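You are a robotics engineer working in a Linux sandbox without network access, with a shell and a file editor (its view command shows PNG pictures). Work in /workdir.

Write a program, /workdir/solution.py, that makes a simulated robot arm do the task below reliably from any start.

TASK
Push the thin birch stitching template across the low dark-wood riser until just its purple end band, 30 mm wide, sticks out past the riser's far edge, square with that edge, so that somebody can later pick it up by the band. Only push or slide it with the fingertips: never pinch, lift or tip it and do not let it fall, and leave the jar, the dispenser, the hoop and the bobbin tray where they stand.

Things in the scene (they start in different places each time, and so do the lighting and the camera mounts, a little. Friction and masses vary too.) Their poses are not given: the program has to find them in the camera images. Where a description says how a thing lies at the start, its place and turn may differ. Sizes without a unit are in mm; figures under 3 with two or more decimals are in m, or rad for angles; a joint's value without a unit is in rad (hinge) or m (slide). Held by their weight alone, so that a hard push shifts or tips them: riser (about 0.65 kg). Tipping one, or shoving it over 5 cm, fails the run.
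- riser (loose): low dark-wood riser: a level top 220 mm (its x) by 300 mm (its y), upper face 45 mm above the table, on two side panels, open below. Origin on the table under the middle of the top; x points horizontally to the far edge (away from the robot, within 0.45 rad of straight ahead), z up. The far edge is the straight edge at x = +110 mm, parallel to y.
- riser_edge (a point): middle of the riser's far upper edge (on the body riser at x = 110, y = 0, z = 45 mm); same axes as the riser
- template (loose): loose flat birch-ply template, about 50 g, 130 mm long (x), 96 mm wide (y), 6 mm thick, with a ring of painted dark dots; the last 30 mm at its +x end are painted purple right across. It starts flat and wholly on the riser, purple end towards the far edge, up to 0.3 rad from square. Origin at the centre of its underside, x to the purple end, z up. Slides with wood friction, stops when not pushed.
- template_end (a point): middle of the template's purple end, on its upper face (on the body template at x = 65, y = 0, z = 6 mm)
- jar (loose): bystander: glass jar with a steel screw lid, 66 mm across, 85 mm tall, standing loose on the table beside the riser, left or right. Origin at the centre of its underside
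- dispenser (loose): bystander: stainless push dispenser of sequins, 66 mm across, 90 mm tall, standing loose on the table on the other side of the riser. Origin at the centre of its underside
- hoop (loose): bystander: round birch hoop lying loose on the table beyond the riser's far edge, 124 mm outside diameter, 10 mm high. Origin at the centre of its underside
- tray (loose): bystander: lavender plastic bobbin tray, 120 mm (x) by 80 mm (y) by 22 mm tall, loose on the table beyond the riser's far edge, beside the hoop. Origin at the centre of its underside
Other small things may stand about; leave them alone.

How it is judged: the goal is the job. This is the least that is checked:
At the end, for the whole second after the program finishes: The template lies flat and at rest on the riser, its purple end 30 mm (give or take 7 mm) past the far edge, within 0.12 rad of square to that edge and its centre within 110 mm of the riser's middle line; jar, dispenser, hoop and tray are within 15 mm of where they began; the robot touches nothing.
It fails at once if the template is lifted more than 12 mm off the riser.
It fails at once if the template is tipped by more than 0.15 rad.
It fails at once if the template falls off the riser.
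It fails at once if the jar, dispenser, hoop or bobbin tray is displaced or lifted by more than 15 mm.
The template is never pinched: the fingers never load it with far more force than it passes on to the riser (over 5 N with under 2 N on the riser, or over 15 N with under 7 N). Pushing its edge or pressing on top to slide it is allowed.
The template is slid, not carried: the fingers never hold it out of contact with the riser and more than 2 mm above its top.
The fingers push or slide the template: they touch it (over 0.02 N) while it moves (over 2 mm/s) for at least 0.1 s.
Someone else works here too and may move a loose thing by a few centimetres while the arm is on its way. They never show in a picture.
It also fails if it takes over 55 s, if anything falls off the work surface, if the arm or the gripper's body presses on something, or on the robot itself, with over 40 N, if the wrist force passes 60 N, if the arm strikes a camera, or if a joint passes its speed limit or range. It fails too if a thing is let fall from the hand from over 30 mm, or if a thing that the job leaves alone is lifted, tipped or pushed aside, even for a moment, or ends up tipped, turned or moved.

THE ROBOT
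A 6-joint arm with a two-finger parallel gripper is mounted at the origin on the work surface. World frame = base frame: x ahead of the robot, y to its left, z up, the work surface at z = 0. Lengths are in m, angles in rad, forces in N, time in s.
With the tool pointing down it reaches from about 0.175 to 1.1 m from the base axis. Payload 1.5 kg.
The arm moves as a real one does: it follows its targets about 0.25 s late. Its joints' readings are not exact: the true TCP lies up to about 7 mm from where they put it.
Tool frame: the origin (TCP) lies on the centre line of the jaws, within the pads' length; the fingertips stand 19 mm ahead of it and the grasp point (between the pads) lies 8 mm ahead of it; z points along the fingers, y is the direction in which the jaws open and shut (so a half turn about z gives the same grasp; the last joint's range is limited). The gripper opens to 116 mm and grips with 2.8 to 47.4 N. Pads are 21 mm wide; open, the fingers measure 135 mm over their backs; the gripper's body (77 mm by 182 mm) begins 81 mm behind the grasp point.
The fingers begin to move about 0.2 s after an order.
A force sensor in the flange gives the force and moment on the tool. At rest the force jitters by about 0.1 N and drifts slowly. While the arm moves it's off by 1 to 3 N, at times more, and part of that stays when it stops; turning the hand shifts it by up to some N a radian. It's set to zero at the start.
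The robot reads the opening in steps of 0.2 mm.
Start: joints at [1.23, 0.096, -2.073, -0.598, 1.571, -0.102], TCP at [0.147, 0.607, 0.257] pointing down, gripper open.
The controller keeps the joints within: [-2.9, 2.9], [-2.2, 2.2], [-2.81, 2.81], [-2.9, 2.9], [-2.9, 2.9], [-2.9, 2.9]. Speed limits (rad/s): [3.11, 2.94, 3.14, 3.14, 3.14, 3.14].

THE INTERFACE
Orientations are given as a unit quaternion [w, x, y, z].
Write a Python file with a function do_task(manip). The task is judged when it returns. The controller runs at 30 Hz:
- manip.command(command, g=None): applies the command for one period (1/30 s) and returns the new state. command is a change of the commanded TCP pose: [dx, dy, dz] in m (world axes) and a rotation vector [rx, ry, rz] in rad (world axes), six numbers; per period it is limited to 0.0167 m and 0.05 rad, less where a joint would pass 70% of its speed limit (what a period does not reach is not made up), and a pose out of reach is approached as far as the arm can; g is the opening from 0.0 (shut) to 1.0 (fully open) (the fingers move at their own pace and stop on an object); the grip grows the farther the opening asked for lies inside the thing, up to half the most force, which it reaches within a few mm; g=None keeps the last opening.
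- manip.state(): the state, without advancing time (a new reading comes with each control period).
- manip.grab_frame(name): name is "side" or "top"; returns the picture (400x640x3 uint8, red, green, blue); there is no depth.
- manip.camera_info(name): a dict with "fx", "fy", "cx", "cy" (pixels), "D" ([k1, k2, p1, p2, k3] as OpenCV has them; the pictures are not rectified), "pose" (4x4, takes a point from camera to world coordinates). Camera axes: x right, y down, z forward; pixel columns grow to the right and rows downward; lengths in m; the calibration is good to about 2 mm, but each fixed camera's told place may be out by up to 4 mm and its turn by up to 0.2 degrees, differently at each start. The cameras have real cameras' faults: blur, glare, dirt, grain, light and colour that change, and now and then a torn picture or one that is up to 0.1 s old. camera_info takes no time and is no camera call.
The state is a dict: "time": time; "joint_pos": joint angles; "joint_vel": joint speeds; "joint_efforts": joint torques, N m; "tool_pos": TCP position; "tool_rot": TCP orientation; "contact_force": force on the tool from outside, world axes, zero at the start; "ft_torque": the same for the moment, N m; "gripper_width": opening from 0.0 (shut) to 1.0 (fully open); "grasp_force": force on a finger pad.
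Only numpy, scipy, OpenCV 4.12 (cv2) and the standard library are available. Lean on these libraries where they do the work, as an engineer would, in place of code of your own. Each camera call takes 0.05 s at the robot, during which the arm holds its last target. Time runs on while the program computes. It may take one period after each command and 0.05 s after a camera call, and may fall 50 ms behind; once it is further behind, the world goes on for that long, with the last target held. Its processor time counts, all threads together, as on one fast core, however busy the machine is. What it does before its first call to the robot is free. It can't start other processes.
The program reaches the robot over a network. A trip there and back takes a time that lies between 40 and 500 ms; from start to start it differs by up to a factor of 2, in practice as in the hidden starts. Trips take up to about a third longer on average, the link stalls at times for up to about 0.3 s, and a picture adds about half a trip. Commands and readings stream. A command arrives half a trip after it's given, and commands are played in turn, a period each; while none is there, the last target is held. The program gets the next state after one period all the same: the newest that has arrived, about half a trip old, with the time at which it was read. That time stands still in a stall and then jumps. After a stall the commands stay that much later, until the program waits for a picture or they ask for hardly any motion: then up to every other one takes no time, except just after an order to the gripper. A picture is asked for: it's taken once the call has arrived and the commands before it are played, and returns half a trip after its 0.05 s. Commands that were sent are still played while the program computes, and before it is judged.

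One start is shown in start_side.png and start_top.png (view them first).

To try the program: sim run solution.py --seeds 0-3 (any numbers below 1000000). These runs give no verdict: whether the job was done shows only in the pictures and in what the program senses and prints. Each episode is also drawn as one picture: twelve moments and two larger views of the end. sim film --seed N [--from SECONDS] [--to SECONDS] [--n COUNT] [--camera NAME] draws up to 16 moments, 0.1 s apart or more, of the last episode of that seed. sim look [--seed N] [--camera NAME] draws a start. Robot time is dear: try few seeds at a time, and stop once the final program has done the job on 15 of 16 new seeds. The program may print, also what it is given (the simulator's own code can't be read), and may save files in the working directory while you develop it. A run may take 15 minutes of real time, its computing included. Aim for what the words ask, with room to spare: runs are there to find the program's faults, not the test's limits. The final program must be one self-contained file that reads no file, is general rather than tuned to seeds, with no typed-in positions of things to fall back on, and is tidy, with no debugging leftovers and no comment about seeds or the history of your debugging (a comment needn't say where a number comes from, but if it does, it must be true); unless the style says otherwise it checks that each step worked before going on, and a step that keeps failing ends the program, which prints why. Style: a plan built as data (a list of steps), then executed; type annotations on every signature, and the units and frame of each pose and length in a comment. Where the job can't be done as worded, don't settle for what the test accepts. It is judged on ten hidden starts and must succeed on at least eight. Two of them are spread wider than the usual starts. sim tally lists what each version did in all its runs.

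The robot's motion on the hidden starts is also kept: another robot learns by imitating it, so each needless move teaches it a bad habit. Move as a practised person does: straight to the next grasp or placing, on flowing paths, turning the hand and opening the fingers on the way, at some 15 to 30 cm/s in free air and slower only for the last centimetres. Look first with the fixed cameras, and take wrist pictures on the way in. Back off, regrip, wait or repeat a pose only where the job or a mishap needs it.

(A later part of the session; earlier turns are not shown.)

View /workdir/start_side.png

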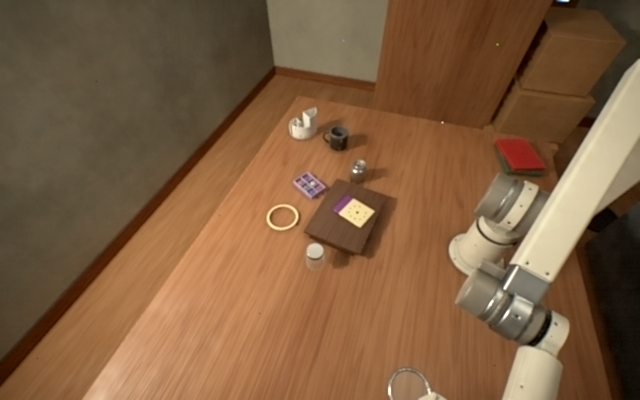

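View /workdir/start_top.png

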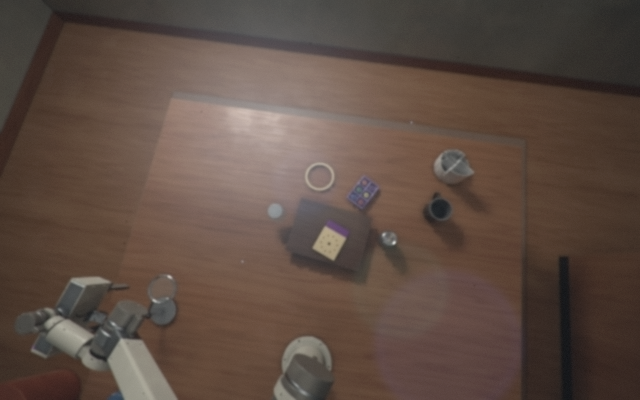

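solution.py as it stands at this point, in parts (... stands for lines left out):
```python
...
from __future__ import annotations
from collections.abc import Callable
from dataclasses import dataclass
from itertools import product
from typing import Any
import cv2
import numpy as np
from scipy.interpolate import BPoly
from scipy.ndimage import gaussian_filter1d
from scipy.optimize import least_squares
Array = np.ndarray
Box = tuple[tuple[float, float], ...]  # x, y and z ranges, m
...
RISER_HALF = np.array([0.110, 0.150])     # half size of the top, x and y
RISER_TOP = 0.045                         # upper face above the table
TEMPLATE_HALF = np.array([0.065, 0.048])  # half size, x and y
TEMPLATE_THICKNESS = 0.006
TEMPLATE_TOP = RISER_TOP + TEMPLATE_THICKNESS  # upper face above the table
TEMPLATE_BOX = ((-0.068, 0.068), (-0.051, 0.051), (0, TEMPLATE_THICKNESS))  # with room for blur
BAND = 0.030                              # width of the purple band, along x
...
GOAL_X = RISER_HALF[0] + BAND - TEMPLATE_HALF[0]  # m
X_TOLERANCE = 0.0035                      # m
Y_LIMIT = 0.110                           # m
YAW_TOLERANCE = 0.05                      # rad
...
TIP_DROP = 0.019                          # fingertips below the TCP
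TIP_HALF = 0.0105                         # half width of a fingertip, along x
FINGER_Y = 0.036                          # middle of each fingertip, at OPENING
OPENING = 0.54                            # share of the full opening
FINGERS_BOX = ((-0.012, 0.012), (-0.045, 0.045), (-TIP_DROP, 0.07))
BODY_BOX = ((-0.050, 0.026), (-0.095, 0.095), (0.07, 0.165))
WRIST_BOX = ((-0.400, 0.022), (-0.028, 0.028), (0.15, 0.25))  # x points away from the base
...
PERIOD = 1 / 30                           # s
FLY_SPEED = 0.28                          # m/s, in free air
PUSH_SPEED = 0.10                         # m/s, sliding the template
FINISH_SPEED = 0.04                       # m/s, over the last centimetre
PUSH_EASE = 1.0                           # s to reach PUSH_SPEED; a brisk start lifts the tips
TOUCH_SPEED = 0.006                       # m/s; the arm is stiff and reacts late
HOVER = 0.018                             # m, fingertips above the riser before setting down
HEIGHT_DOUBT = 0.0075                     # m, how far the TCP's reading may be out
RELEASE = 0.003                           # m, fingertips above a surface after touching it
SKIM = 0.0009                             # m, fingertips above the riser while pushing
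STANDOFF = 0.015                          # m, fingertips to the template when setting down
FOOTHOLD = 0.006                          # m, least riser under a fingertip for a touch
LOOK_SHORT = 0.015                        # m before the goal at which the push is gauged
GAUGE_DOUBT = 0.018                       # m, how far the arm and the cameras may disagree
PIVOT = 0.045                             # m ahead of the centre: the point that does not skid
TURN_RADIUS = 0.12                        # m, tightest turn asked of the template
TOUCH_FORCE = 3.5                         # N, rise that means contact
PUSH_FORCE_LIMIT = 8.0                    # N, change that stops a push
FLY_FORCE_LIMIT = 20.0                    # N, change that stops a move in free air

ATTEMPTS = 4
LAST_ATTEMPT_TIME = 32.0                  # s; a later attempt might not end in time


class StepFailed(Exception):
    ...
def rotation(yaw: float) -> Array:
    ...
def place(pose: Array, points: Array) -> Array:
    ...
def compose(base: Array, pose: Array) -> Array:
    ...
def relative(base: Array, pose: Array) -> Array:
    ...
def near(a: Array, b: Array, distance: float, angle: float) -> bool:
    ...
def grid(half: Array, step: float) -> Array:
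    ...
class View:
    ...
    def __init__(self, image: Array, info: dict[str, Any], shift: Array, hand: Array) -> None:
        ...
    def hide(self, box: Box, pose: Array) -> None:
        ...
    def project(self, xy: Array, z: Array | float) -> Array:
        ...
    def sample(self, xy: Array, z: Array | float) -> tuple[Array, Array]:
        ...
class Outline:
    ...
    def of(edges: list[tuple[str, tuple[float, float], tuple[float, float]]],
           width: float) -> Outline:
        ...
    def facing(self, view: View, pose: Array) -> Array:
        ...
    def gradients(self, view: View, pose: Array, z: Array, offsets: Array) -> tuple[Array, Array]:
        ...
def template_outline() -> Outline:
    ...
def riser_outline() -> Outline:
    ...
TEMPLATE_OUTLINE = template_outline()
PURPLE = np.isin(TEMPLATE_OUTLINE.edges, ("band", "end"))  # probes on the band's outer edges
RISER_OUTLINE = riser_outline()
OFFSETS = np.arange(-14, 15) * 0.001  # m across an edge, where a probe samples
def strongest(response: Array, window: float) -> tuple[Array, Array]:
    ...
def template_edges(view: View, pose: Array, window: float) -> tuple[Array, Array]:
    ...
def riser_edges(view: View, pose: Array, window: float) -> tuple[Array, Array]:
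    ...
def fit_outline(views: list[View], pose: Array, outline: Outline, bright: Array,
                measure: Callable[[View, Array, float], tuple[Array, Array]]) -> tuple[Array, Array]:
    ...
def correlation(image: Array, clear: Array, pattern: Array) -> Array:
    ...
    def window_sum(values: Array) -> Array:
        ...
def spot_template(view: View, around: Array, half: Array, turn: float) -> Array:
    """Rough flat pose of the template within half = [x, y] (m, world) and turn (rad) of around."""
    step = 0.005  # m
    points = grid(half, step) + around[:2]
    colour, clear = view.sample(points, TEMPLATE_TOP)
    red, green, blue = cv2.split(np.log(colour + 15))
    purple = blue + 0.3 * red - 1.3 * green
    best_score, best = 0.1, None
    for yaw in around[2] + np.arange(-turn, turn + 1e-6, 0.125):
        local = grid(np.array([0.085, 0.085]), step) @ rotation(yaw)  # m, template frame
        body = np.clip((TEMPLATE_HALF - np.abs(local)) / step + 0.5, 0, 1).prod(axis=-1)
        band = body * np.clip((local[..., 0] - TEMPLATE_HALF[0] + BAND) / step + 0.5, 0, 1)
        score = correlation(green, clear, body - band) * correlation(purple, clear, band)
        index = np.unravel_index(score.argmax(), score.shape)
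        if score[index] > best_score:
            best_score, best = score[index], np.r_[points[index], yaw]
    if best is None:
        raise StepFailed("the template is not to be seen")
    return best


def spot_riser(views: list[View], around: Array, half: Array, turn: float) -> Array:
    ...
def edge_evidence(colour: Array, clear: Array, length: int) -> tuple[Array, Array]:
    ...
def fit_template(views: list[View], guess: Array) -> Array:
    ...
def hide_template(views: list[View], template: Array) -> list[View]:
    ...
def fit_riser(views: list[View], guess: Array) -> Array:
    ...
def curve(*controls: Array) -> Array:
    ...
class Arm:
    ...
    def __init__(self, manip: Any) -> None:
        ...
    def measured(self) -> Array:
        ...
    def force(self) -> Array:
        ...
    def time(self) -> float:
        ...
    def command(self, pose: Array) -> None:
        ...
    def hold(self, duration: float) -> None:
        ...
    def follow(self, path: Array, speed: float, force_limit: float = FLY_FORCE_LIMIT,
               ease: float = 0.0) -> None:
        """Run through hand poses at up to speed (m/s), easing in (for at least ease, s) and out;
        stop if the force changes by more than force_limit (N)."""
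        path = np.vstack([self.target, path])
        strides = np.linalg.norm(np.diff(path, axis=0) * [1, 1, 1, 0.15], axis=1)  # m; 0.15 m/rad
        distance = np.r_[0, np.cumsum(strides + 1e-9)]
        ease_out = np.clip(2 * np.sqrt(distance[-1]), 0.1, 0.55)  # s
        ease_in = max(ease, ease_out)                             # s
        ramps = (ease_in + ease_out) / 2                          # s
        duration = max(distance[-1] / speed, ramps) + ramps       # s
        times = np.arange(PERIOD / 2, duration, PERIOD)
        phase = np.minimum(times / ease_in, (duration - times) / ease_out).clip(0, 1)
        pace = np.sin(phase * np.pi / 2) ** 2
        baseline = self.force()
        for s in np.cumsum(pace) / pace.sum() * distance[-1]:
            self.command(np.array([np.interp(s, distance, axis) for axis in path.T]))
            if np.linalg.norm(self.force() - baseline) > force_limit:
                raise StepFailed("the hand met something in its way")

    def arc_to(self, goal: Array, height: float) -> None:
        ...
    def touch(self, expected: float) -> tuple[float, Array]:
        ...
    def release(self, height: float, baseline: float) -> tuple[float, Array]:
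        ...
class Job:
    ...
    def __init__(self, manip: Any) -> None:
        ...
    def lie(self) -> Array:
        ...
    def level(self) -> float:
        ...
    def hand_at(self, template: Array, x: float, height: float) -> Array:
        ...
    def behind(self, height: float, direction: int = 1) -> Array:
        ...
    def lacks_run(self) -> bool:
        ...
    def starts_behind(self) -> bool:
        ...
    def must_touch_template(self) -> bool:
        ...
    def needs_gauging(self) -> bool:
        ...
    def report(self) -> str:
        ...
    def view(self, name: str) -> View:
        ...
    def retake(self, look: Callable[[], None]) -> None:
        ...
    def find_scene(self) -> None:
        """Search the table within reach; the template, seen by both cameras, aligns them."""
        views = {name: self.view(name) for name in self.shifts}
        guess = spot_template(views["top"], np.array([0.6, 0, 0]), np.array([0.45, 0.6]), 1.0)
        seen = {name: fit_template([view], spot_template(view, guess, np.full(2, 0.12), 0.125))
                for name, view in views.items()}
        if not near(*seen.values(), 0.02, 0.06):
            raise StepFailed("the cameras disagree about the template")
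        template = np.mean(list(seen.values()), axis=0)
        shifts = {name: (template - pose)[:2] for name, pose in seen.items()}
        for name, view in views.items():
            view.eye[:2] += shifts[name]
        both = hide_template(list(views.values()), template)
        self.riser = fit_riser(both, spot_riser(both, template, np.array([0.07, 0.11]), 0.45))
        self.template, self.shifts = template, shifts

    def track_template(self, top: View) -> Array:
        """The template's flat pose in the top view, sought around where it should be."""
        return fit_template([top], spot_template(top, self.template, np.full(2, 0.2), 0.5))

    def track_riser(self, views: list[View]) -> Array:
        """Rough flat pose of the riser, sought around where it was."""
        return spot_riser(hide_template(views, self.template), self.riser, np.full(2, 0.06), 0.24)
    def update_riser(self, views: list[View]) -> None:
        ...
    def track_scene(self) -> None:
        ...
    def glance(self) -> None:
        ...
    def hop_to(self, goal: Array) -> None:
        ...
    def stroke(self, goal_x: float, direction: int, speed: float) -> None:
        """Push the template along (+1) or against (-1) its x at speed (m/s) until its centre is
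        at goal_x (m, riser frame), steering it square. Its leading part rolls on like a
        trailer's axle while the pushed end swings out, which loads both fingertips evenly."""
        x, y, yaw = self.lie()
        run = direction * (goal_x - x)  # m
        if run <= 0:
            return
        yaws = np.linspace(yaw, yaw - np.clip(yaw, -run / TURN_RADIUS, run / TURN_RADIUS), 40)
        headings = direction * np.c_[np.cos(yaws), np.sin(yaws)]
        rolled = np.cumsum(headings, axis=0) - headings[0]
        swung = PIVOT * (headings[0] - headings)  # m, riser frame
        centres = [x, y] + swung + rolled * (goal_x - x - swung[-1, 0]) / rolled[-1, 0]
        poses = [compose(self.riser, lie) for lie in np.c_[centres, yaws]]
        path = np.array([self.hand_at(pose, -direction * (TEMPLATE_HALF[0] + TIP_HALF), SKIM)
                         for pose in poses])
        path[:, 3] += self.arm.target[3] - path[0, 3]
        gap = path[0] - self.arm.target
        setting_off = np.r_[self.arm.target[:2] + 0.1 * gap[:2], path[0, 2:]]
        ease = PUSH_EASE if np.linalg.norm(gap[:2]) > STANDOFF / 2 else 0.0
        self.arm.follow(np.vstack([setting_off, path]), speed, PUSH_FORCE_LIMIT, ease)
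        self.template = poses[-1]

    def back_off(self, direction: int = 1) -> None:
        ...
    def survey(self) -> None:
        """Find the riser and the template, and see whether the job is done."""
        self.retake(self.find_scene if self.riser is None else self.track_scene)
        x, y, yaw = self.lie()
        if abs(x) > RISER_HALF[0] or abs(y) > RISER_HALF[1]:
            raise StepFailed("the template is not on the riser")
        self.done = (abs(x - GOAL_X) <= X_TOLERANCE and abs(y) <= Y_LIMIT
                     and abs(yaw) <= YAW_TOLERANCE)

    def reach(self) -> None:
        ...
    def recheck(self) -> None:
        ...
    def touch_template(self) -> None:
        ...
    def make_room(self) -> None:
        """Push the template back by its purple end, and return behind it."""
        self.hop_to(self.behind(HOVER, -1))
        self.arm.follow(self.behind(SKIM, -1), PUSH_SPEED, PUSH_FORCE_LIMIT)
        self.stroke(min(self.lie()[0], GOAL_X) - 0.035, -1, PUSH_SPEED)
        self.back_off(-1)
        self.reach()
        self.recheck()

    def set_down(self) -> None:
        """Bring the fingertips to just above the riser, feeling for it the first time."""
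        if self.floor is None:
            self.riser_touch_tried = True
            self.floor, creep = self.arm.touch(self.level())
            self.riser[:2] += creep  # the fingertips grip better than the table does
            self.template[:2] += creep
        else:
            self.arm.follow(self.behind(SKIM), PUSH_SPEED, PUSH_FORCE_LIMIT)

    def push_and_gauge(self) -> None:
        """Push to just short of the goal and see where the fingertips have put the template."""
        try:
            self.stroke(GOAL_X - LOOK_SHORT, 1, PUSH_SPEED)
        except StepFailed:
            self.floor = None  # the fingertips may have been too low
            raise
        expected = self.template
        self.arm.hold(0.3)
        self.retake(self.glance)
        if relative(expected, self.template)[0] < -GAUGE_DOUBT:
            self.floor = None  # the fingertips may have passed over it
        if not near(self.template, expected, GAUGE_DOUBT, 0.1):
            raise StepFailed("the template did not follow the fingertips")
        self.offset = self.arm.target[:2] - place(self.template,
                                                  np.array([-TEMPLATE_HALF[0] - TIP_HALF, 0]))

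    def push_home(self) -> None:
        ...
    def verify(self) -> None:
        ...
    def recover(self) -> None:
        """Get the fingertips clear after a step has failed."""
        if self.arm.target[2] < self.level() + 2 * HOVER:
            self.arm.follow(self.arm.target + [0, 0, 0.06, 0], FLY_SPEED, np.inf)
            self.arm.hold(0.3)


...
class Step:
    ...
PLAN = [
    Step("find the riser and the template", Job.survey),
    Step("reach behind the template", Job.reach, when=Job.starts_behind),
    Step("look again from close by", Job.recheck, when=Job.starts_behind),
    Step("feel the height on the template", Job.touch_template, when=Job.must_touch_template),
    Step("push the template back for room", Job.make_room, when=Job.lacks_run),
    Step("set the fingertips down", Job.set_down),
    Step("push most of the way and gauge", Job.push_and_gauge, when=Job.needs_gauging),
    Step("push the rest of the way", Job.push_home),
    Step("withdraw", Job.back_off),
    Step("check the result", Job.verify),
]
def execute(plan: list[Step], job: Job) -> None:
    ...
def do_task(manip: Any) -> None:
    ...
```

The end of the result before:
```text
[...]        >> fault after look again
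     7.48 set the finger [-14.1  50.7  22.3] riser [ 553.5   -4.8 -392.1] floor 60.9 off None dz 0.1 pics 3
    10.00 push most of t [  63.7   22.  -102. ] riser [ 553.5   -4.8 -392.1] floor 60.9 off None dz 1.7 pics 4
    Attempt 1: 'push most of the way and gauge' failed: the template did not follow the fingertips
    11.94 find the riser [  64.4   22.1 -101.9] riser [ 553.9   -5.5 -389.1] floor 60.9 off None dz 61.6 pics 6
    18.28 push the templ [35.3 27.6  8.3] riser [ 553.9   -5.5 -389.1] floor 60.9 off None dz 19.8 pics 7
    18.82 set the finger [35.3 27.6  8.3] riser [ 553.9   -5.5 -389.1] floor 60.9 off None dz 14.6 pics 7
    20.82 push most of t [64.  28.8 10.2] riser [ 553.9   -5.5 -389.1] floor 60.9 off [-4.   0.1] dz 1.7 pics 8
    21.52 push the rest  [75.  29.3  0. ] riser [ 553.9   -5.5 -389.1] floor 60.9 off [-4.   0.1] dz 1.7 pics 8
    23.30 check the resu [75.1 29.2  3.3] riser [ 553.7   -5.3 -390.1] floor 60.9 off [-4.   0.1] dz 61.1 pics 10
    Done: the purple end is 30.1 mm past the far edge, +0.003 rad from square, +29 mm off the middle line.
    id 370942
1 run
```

```bash
cd /workdir; python3 - <<'E'
import pickle,numpy as np
np.set_printoptions(precision=1,suppress=True,linewidth=200)
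d=pickle.load(open('/workdir/data/r378088.pkl','rb')); c=d['pics'][0][2]['tool_pos'].copy()
for i,(cm,s) in enumerate(d['log']):
    c+=cm[:3]
    if 9.2<s['time']<12.6 and i%2==0: print('%.2f'%s['time'],c*1e3,s['tool_pos']*1e3,s['contact_force'])
E
sim film --seed 17 --from 10.5 --to 12.5 --n 8 --camera side
```

```text
9.23 [ 437.5 -104.4   70. ] [ 438.6 -104.3   67. ] [ 1.  -0.3 10.7]
9.30 [ 437.5 -104.4   70. ] [ 439.  -104.4   67. ] [ 0.3  0.  14.3]
9.37 [ 437.5 -104.4   70. ] [ 439.3 -104.5   67. ] [-0.4  0.5 17.8]
9.43 [ 437.5 -104.4   70. ] [ 439.5 -104.5   67. ] [-0.2  0.3 18.5]
9.50 [ 437.5 -104.4   70. ] [ 439.5 -104.5   67. ] [ 1.9  0.5 10.6]
9.57 [ 437.5 -104.4   70. ] [ 438.9 -104.4   67.1] [ 3.7 -2.1  2.2]
9.63 [ 437.5 -104.4   70.4] [ 438.1 -104.1   67.2] [ 2.8 -1.9 -0.2]
9.70 [ 437.3 -104.4   71.8] [ 437.8 -104.    67.9] [ 3.2 -1.9 -0.2]
9.77 [ 436.4 -104.3   74.6] [ 437.9 -104.    68.9] [ 3.3 -1.7 -0.3]
9.83 [ 433.5 -104.2   78.2] [ 437.9 -104.1   69.7] [ 3.2 -2.2 -0.1]
9.90 [ 428.3 -103.9   81.6] [ 438.  -104.1   70.2] [ 3.1 -2.1 -0. ]
9.97 [ 421.2 -103.5   84. ] [ 437.9 -104.1   70.7] [ 3.2 -1.9 -0.1]
10.03 [ 413.3 -103.1   85.4] [ 437.8 -104.    71.4] [ 2.7 -1.7  0.1]
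10.10 [ 405.3 -102.7   85.7] [ 437.8 -104.    73.1] [ 3.  -1.5 -0.6]
10.17 [ 398.2 -102.4   85.2] [ 438.1 -104.1   76.1] [ 3.2 -1.7 -0.1]
10.23 [ 392.5 -102.1   83.9] [ 436.7 -103.6   79.5] [ 3.9 -1.9  0.4]
10.30 [ 388.9 -101.9   82.1] [ 432.5 -102.5   82.2] [ 3.8 -1.5  0.4]
10.37 [ 387.3 -101.8   80.2] [ 426.  -101.9   84.1] [ 3.5 -2.8  1.1]
10.43 [ 387.1 -101.8   79.2] [ 418.5 -101.6   85.3] [ 3.3 -1.8  0.4]
10.50 [ 387.1 -101.8   79. ] [ 411.1 -101.6   85.7] [ 3.4 -1.8 -0. ]
10.57 [ 387.1 -101.8   78.8] [ 403.8 -101.4   85.1] [ 3.8 -1.9  0.7]
10.63 [ 387.1 -101.8   77.4] [ 397.2 -101.    83.5] [ 2.6 -1.6 -0.2]
10.70 [ 387.1 -101.8   74.3] [ 393.  -101.    82.2] [ 3.2 -1.9  0.1]
10.77 [ 387.1 -101.8   70.1] [ 390.6 -101.2   81.3] [ 3.4 -1.4  0.3]
10.83 [ 387.1 -101.8   66. ] [ 389.4 -101.3   80.9] [ 3.2 -2.   0.2]
10.90 [ 387.1 -101.8   63.2] [ 388.9 -101.6   81. ] [ 3.4 -2.2  0. ]
10.97 [ 387.1 -101.8   62. ] [ 389.1 -101.8   81.1] [ 3.6 -1.6  0.6]
11.03 [ 387.1 -101.8   61.9] [ 389.3 -102.    80.1] [ 3.6 -1.6  1. ]
11.10 [ 387.1 -101.8   61.9] [ 389.  -102.    77.4] [ 3.9 -1.2  0.6]
11.17 [ 387.2 -101.8   61.9] [ 388.4 -101.8   73.7] [ 3.5 -1.4  0.3]
11.23 [ 387.7 -101.8   61.9] [ 387.7 -101.5   69.8] [ 2.8 -2.   0.3]
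11.30 [ 388.5 -101.9   61.9] [ 387.1 -101.3   66.7] [ 3.9 -1.7 -0.1]
11.37 [ 389.9 -102.    61.9] [ 386.8 -101.2   64.7] [ 3.5 -2.1  0. ]
11.43 [ 391.9 -102.1   61.9] [ 386.8 -101.2   63.8] [ 3.3 -2.2  0.2]
11.50 [ 394.5 -102.2   61.9] [ 387.  -101.3   63.4] [ 3.1 -1.8  0.3]
11.57 [ 397.9 -102.4   61.9] [ 387.1 -101.3   63.1] [ 3.3 -2.   0.4]
11.63 [ 401.9 -102.6   61.9] [ 387.  -101.3   62.8] [ 3.1 -2.2  0.2]
11.70 [ 406.5 -102.3   61.9] [ 386.7 -101.2   62.2] [ 3.3 -2.1  0.5]
11.77 [ 411.8 -102.    61.9] [ 386.3 -101.    61.3] [ 3.2 -1.7  0.4]
11.83 [ 414.6 -101.9   61.9] [ 387.3 -101.4   61.1] [-1.  -0.1 10.3]
11.90 [ 414.6 -101.9   62.3] [ 390.  -102.3   61.4] [ 3.2 -1.6  0.2]
11.97 [ 414.6 -101.9   63.7] [ 394. -103.   62.] [ 2.9 -1.9  0.6]
12.03 [ 414.6 -101.9   66.7] [ 399.  -103.3   62.7] [ 3.  -2.3  1.1]
12.10 [ 414.6 -101.9   71.3] [ 403.8 -103.1   62.8] [ 3.7 -2.   0.6]
12.17 [ 414.6 -101.9   77.6] [ 408.  -102.7   62.9] [ 3.2 -1.8  0.2]
12.23 [ 414.6 -101.9   85.1] [ 410.8 -102.3   63.1] [ 3.2 -1.9 -0. ]
12.30 [ 414.6 -101.9   93.2] [ 412.1 -101.8   63.3] [ 3.2 -1.8  0.6]
12.37 [ 414.6 -101.9  101.1] [ 412.1 -101.2   63.1] [ 3.3 -1.9 -0.3]
12.43 [ 414.6 -101.9  108.3] [ 411.8 -100.8   64.5] [ 2.9 -1.7 -0.9]
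12.50 [ 414.6 -101.9  114.1] [ 412.1 -100.7   68.4] [ 2.8 -1.9 -0.5]
12.57 [ 414.6 -101.9  118.2] [ 412.9 -100.9   74.4] [ 2.9 -1.7  0.6]
picture: /workdir/pics/part_0_17.png
```

```bash
cd /workdir; python3 - <<'E'
s=open('solution.py').read()
def rep(a,b):
    global s
    assert s.count(a)==1,a
    s=s.replace(a,b)
rep("SKIM = 0.0009 ","SKIM = 0.0013 ")
rep("RELEASE = 0.003                           # m, fingertips above a surface after touching it","RELEASE = 0.003                           # m, fingertips above a surface before a push")
rep("PUSH_FORCE_LIMIT = 8.0                    # N, change","PUSH_FORCE_LIMIT = 7.0                    # N, lasting change")
rep("# N, change that stops a move","# N, lasting change that stops a move")
rep("""stop if the force changes by more than force_limit (N).\"\"\"""","""stop if the force stays changed by more than force_limit (N), or leaps far past it.\"\"\"""")
rep("""        baseline = self.force()
        for s in""","""        baseline, strained = self.force(), 0
        for s in""")
rep("""            if np.linalg.norm(self.force() - baseline) > force_limit:
""","""            load = np.linalg.norm(self.force() - baseline)
            strained = strained + 1 if load > force_limit else 0
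            if strained > 5 or load > 3 * force_limit:
""")
rep("""        gap = path[0] - self.arm.target
        setting_off = np.r_[self.arm.target[:2] + 0.1 * gap[:2], path[0, 2:]]
""","""        gap = path[0] - self.arm.target
        # Sinking first gets the shoulder's reversal over before the fingertips meet the edge.
        setting_off = self.arm.target + gap * [0.1, 0.1, 0.7, 0.1]
""")
rep("""        path[:, 3] += self.arm.target[3] - path[0, 3]
""","""        path[:, 3] += self.arm.target[3] - path[0, 3]  # turn on from the hand's present heading
""")
rep("self.behind(SKIM, -1)","self.behind(RELEASE, -1)")
rep("self.behind(SKIM)","self.behind(RELEASE)")
rep("""    points = grid(half, step) + around[:2]
""","""    rim = 17      # cells from the middle of the pattern to its border
    points = grid(half + rim * step, step) + around[:2]
""")
rep("grid(np.array([0.085, 0.085]), step)","grid(np.full(2, rim * step), step)")
rep("""        index = np.unravel_index(score.argmax(), score.shape)
        if score[index] > best_score:
            best_score, best = score[index], np.r_[points[index], yaw]
""","""        score = score[rim:-rim, rim:-rim]
        i, j = np.unravel_index(score.argmax(), score.shape)
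        if score[i, j] > best_score:
            best_score, best = score[i, j], np.r_[points[i + rim, j + rim], yaw]
""")
rep("np.array([0.45, 0.6]), 1.0)","np.array([0.3, 0.45]), 1.0)")
rep("np.full(2, 0.12), 0.125","np.full(2, 0.03), 0.125")
rep("""        \"\"\"The template's flat pose in the top view, sought around where it should be.\"\"\"
        return fit_template([top], spot_template(top, self.template, np.full(2, 0.2), 0.5))
""","""        \"\"\"The template's flat pose in the top view, sought around where it should be.\"\"\"
        pose = fit_template([top], spot_template(top, self.template, np.full(2, 0.11), 0.5))
        if np.any(np.abs(relative(self.riser, pose)[:2]) > RISER_HALF):
            raise StepFailed("no template is to be seen on the riser")
        return pose
""")
rep("""        if abs(x) > RISER_HALF[0] or abs(y) > RISER_HALF[1]:
            raise StepFailed("the template is not on the riser")
""","")
rep("""        expected = self.template
        self.arm.hold(0.3)
        self.retake(self.glance)
        if relative""","""        expected, fingertips = self.template, self.arm.target[:2]
        self.arm.hold(0.3)
        hidden = False
        try:
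            self.retake(self.glance)
        except StepFailed:
            hidden = True
            self.back_off()
            self.retake(self.track_scene)
        if relative""")
rep("""        self.offset = self.arm.target[:2] - place(self.template,
                                                  np.array([-TEMPLATE_HALF[0] - TIP_HALF, 0]))
""","""        self.offset = fingertips - place(self.template, np.array([-TEMPLATE_HALF[0] - TIP_HALF, 0]))
        if hidden:
            self.reach()
            self.set_down()
""")
rep("""see where the fingertips have put the template.\"\"\"""","""see where the fingertips have put the template.
        The hand steps aside for the look only if it hides the template.\"\"\"""")
rep("""        \"\"\"Get the fingertips clear after a step has failed.\"\"\"
        if self.arm.target[2] < self.level() + 2 * HOVER:
            self.arm.follow(self.arm.target + [0, 0, 0.06, 0], FLY_SPEED, np.inf)
            self.arm.hold(0.3)
""","""        \"\"\"After a step has failed, lift the hand and take it out of the top camera's way.\"\"\"
        start = self.arm.target
        if start[2] < self.level() + 2 * HOVER:
            above = start + [0, 0, 0.07, 0]
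            aside = np.r_[place(self.riser, np.array([-0.12, self.lie()[1]])), above[2:]]
            self.arm.follow(curve(start, above, above, aside), FLY_SPEED, np.inf)
""")
open('solution.py','w').write(s)
E
sed -i 's/^for f in sorted(glob.glob(.data\/c\*.pkl.)):/for f in sorted(glob.glob("data\/c*.pkl"))[::4]:/' stress.py; python3 stress.py
cat >> fault.txt <<'E'
def _blind(n):
    g=Job.glance; c=[0]
    def f(s):
        c[0]+=1
        if c[0] in n: raise StepFailed('blind')
        g(s)
    Job.glance=f
def _wrong(d):
    g=Job.glance; c=[0]
    def f(s):
        g(s); c[0]+=1
        if c[0]==1: s.template=compose(s.template,np.array(d))
    Job.glance=f
E
t(){ cat solution.py wrap.txt fault.txt > dev.py; echo "$2" >> dev.py; echo "=== $2"; sim run dev.py --seeds $1 | tee o.txt| grep -v drawn; }
t 17 "_after('look again',_tried); _after('push most',_off(-.007))"
t 20 "_blind((2,3,4)); _after('push most',_off(.008))"
t 21 "_wrong([.035,0,0])"
t 22 "_wrong([-.04,0,0])"
```

```text
c00 [ 1.  0. -1.] [ 0. -0. -2.] [-0.  0.  1.] [ -1.  -1. -25.]
c04 [  0.  -1. -11.] [-0.  0.  1.] [ 0.  0. -6.] [ 0. -0. -2.]
c08 [ 0. -1. 12.] [-0.  0.  6.] [ 0. -1. -2.] [ 1. -0. 17.]
c12 [ 0. -0.  4.] [ 0. -0. -1.] [ 0. -0.  4.] [ -0.  -1. -14.]
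gauge picture with the hand shifted further over the band
r338673 0.552 [ 1. -0. -3.] [ 1. -1.  4.] the template's edges are not clear
r339075 0.481 [ 0. -0.  1.] [ 0. -1.  9.] the template's edges are not clear
r341213 0.558 [ 0. -1. 11.] [ 1.  1. -1.] the template's edges are not clear
r345246 0.554 [ 1. -0. -8.] [  1.  -1. -11.] the template's edges are not clear
r346977 0.584 [ 0. -1. -0.] [ 0. -1.  4.] no template is to be seen on the riser
r348025 0.563 [-0. -0.  3.] the template's edges are not clear the template is not to be seen
r348588 0.565 [ -0.   2. -32.] the template's edges are not clear the template's edges are not clear
r349806 0.532 [ 0. -0.  5.] [-0. -1. -0.] the template's edges are not clear
r349887 0.510 [-0. -0.  3.] [-1.  0.  6.] the template is not to be seen
r354996 0.603 [-0.  0.  5.] the template is not to be seen the template's edges are not clear
r358458 0.547 [ -0.   1. -16.] [  0.   1. -22.] the template's edges are not clear
r358857 0.538 [ 0. -0. -3.] [ 0. -0.  1.] the template's edges are not clear
r362902 0.571 [-0. -0. -8.] [ 0. -1. 19.] the template is not to be seen
r369397 0.497 [ 1. -1.  2.] [ 2. -4. 42.] the template is not to be seen
r370373 0.473 [-0. -0.  4.] [ 0. -1.  5.] [ 0. -1. 15.]
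r370942 0.559 [ 1. -0.  0.] [ 1. -0. -1.] [ 1. -1.  2.]
r374011 0.586 [ 0. -1.  0.] [ 0. -1. 10.] the template is not to be seen
r375652 0.585 [ 0. -1. 16.] the template's edges are not clear the template's edges are not clear
r377564 0.557 [ 1.  0. -2.] [  0.   3. -53.] the template's edges are not clear
=== _after('look again',_tried); _after('push most',_off(-.007))
seed 17: ran (34.62 s, 0.83 s of it while the program computed)
  peaks (forces smoothed over 0.04 s; joint_speed as a share of its limit): {'wrist_N': 18.42, 'joint_speed': 0.31}
  printed:
     0.85 find the riser [-18.   -7.8  72. ] riser [ 496.  -100.7 -122.6] floor None off None dz 192.7 pics 2
     4.78 look again fro [-17.7  -7.9  71.4] riser [ 496.  -100.7 -122.6] floor None off None dz 22.2 pics 3
       >> fault after look again
     9.82 feel the heigh [-17.7  -7.9  71.4] riser [ 496.  -100.7 -122.6] floor 61.0 off None dz 24.7 pics 3
    10.32 set the finger [-17.7  -7.9  71.4] riser [ 496.  -100.7 -122.6] floor 61.0 off None dz 19.8 pics 3
    12.70 push most of t [61.4  0.8  7.2] riser [ 496.  -100.7 -122.6] floor 61.0 off [-1.4 -2.2] dz 2.1 pics 4
       >> fault after push most
    13.23 push the rest  [75.   1.2  0. ] riser [ 496.  -100.7 -122.6] floor 61.0 off [-8.4 -2.3] dz 2.0 pics 4
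    15.11 check the resu [68.3  0.9 -0.1] riser [ 496.  -100.9 -116.3] floor 61.0 off [-8.4 -2.2] dz 61.7 pics 6
    Attempt 1: 'check the result' failed: the purple end is 23.3 mm past the far edge, -0.000 rad from square, +1 mm off the middle line
    15.87 find the riser [68.4  0.9  0.6] riser [ 496.  -100.7 -119. ] floor 61.0 off [-8.4 -2.3] dz 62.1 pics 8
    17.26 look again fro [68.5  1.   5. ] riser [ 496.  -100.7 -119. ] floor 61.0 off [-8.4 -2.3] dz 20.8 pics 9
    17.76 set the finger [68.5  1.   5. ] riser [ 496.  -100.7 -119. ] floor 61.0 off [-8.4 -2.3] dz 17.8 pics 9
    19.26 push the rest  [75.   1.2  0. ] riser [ 496.  -100.7 -119. ] floor 61.0 off [-8.4 -2.3] dz 2.5 pics 9
    21.12 check the resu [69.   1.3  3. ] riser [ 495.7 -100.8 -119.2] floor 61.0 off [-8.4 -2.3] dz 61.7 pics 11
    Attempt 2: 'check the result' failed: the purple end is 24.0 mm past the far edge, +0.003 rad from square, +1 mm off the middle line
    21.90 find the riser [69.   0.8 -6.8] riser [ 495.6 -100.9 -112.1] floor 61.0 off [-8.4 -2.2] dz 62.1 pics 13
    23.33 look again fro [69.2  0.7 -2.2] riser [ 495.6 -100.9 -112.1] floor 61.0 off [-8.4 -2.2] dz 20.4 pics 14
    23.83 set the finger [69.2  0.7 -2.2] riser [ 495.6 -100.9 -112.1] floor 61.0 off [-8.4 -2.2] dz 17.8 pics 14
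    25.33 push the rest  [75.   0.6  0. ] riser [ 495.6 -100.9 -112.1] floor 61.0 off [-8.4 -2.2] dz 2.5 pics 14
    27.20 check the resu [69.1  1.1 -2.4] riser [ 495.7 -101.  -113.1] floor 61.0 off [-8.4 -2.2] dz 61.7 pics 16
    Attempt 3: 'check the result' failed: the purple end is 24.1 mm past the far edge, -0.002 rad from square, +1 mm off the middle line
    27.97 find the riser [69.2  0.9 -3.2] riser [ 495.5 -100.9 -113.5] floor 61.0 off [-8.4 -2.2] dz 62.1 pics 18
    29.35 look again fro [69.4  0.9  2.5] riser [ 495.5 -100.9 -113.5] floor 61.0 off [-8.4 -2.2] dz 20.9 pics 19
    29.85 set the finger [69.4  0.9  2.5] riser [ 495.5 -100.9 -113.5] floor 61.0 off [-8.4 -2.2] dz 18.0 pics 19
    31.36 push the rest  [75.  1.  0.] riser [ 495.5 -100.9 -113.5] floor 61.0 off [-8.4 -2.2] dz 2.5 pics 19
    33.22 check the resu [68.6  1.3  2.5] riser [ 496.  -101.  -118.5] floor 61.0 off [-8.4 -2.3] dz 61.7 pics 21
    Attempt 4: 'check the result' failed: the purple end is 23.6 mm past the far edge, +0.002 rad from square, +1 mm off the middle line
    Giving up, the job is not done: 'check the result' failed: the purple end is 23.6 mm past the far edge, +0.002 rad from square, +1 mm off the middle line
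    id 378088
1 run
=== _blind((2,3,4)); _after('push most',_off(.008))
seed 20: ran (44.11 s, 0.77 s of it while the program computed)
  peaks (forces smoothed over 0.04 s; joint_speed as a share of its limit): {'wrist_N': 28.9, 'joint_speed': 0.28}
  printed:
     0.85 find the riser [-10.7 -29.8 289.9] riser [482.2  90.1  20.9] floor None off None dz 192.7 pics 2
     4.33 look again fro [-10.8 -29.8 290.3] riser [482.2  90.1  20.9] floor None off None dz 25.5 pics 3
     7.53 set the finger [-10.8 -29.8 290.3] riser [483.9  90.1  20.9] floor 61.3 off None dz 0.2 pics 3
    13.23 push most of t [65.2 -2.5 12.5] riser [483.7  90.1  21.3] floor 61.3 off [-5.  -3.2] dz 19.4 pics 5
       >> fault after push most
    14.97 push the rest  [75.  -1.9  0. ] riser [483.7  90.1  21.3] floor 61.3 off [ 3.  -3.1] dz 2.2 pics 5
    16.86 check the resu [83.2 -2.7  1.8] riser [483.5  90.2  20.9] floor 61.3 off [ 3.  -3.1] dz 61.7 pics 7
    Attempt 1: 'check the result' failed: the purple end is 38.2 mm past the far edge, +0.002 rad from square, -3 mm off the middle line
    17.69 find the riser [83.2 -2.6  0.6] riser [483.5  90.2  21.1] floor 61.3 off [ 3.  -3.1] dz 62.1 pics 9
    24.49 push the templ [49.4 -3.4 21.6] riser [483.5  90.2  21.1] floor 61.3 off [ 3.  -3.1] dz 19.2 pics 10
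    24.98 set the finger [49.4 -3.4 21.6] riser [483.5  90.2  21.1] floor 61.3 off [ 3.  -3.1] dz 17.6 pics 10
    26.92 push the rest  [75.  -2.1  0. ] riser [483.5  90.2  21.1] floor 61.3 off [ 3.  -3.1] dz 2.2 pics 10
    29.74 check the resu [82.9 -1.3  8.9] riser [483.6  90.   21.8] floor 61.3 off [ 3.  -3.1] dz 62.1 pics 14
    Attempt 2: 'check the result' failed: the purple end is 37.9 mm past the far edge, +0.009 rad from square, -1 mm off the middle line
    30.60 find the riser [83.  -1.3  8.7] riser [483.5  90.   21.9] floor 61.3 off [ 3.  -3.1] dz 62.1 pics 16
    37.38 push the templ [49.2 -1.8 14.5] riser [483.5  90.   21.9] floor 61.3 off [ 3.  -3.1] dz 19.2 pics 17
    37.88 set the finger [49.2 -1.8 14.5] riser [483.5  90.   21.9] floor 61.3 off [ 3.  -3.1] dz 17.7 pics 17
    39.82 push the rest  [75. -1.  0.] riser [483.5  90.   21.9] floor 61.3 off [ 3.  -3.1] dz 2.2 pics 17
    42.64 check the resu [83.1 -1.6  2.2] riser [483.4  90.1  22.3] floor 61.3 off [ 3.  -3.1] dz 62.1 pics 21
    Attempt 3: 'check the result' failed: the purple end is 38.1 mm past the far edge, +0.002 rad from square, -2 mm off the middle line
    Giving up, the job is not done: 'check the result' failed: the purple end is 38.1 mm past the far edge, +0.002 rad from square, -2 mm off the middle line
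    id 371247
1 run
=== _wrong([.035,0,0])
seed 21: ran (26.93 s, 0.39 s of it while the program computed)
  peaks (forces smoothed over 0.04 s; joint_speed as a share of its limit): {'wrist_N': 18.04, 'joint_speed': 0.19}
  printed:
     0.82 find the riser [  -1.3   33.5 -236.2] riser [ 588.7    8.9 -368. ] floor None off None dz 192.7 pics 2
     5.20 look again fro [  32.7   25.3 -228.1] riser [ 588.7    8.9 -368. ] floor None off None dz 20.0 pics 3
     7.56 set the finger [  32.7   25.3 -228.1] riser [ 590.4    8.9 -368. ] floor 66.4 off None dz 0.2 pics 3
    12.43 push most of t [  -0.1   34.6 -240.2] riser [ 589.     8.6 -368.1] floor None off None dz 64.2 pics 8
    Attempt 1: 'push most of the way and gauge' failed: the template did not follow the fingertips
    13.23 find the riser [   0.2   34.9 -242.5] riser [ 588.3    8.1 -365.9] floor None off None dz 64.5 pics 10
    14.70 look again fro [  -0.2   34.7 -235.3] riser [ 588.3    8.1 -365.9] floor None off None dz 21.0 pics 11
    19.93 feel the heigh [  -0.2   34.7 -235.3] riser [ 588.3    8.1 -365.9] floor 60.4 off None dz 24.4 pics 11
    20.43 set the finger [  -0.2   34.7 -235.3] riser [ 588.3    8.1 -365.9] floor 60.4 off None dz 20.4 pics 11
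    22.82 push most of t [60.9 18.2 14.4] riser [ 588.3    8.1 -365.9] floor 60.4 off [-0.9  0. ] dz 2.1 pics 12
    23.62 push the rest  [75.  18.9  0. ] riser [ 588.3    8.1 -365.9] floor 60.4 off [-0.9  0. ] dz 2.1 pics 12
    25.53 check the resu [75.5 19.  -3.8] riser [ 588.1    8.  -365.7] floor 60.4 off [-0.9  0. ] dz 61.7 pics 14
    Done: the purple end is 30.5 mm past the far edge, -0.004 rad from square, +19 mm off the middle line.
    id 370826
1 run
=== _wrong([-.04,0,0])
seed 22: ran (21.65 s, 0.38 s of it while the program computed)
  peaks (forces smoothed over 0.04 s; joint_speed as a share of its limit): {'wrist_N': 31.35, 'joint_speed': 0.25}
  printed:
     0.61 find the riser [ -9.4  33.  202.1] riser [540.2  11.7 138.3] floor None off None dz 192.7 pics 2
     4.69 look again fro [-48.5  25.1 200.2] riser [540.2  11.7 138.3] floor None off None dz 16.8 pics 3
     9.58 feel the heigh [-48.5  25.1 200.2] riser [540.2  11.7 138.3] floor None off None dz -2.6 pics 3
    Attempt 1: 'feel the height on the template' failed: the fingertips found nothing to touch
    11.36 find the riser [ -8.2  33.3 199.4] riser [540.8  11.2 135.8] floor None off None dz 63.9 pics 5
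    12.56 look again fro [ -7.9  33.2 194.6] riser [540.8  11.2 135.8] floor None off None dz 21.5 pics 6
    15.59 set the finger [ -7.9  33.2 194.6] riser [541.7  11.2 135.8] floor 61.0 off None dz 0.1 pics 6
    17.88 push most of t [62.2 50.9 10.9] riser [541.7  11.2 135.8] floor 61.0 off [-2.2 -1.6] dz 2.1 pics 7
    18.63 push the rest  [75.  51.5  0. ] riser [541.7  11.2 135.8] floor 61.0 off [-2.2 -1.6] dz 2.1 pics 7
    20.29 check the resu [74.5 52.   6.3] riser [542.   11.  133.5] floor 61.0 off [-2.2 -1.6] dz 61.3 pics 9
    Done: the purple end is 29.5 mm past the far edge, +0.006 rad from square, +52 mm off the middle line.
    id 344766
1 run
Traceback (most recent call last):
  File "/workdir/stress.py", line 21, in <module>
    i=[i for i,p in enumerate(m.p) if p[0]=='top' and p[2]['tool_pos'][2]<.07][0]
      ~~~~~~~~~~~~~~~~~~~~~~~~~~~~~~~~~~~~~~~~~~~~~~~~~~~~~~~~~~~~~~~~~~~~~~~~^^^
IndexError: list index out of range
```

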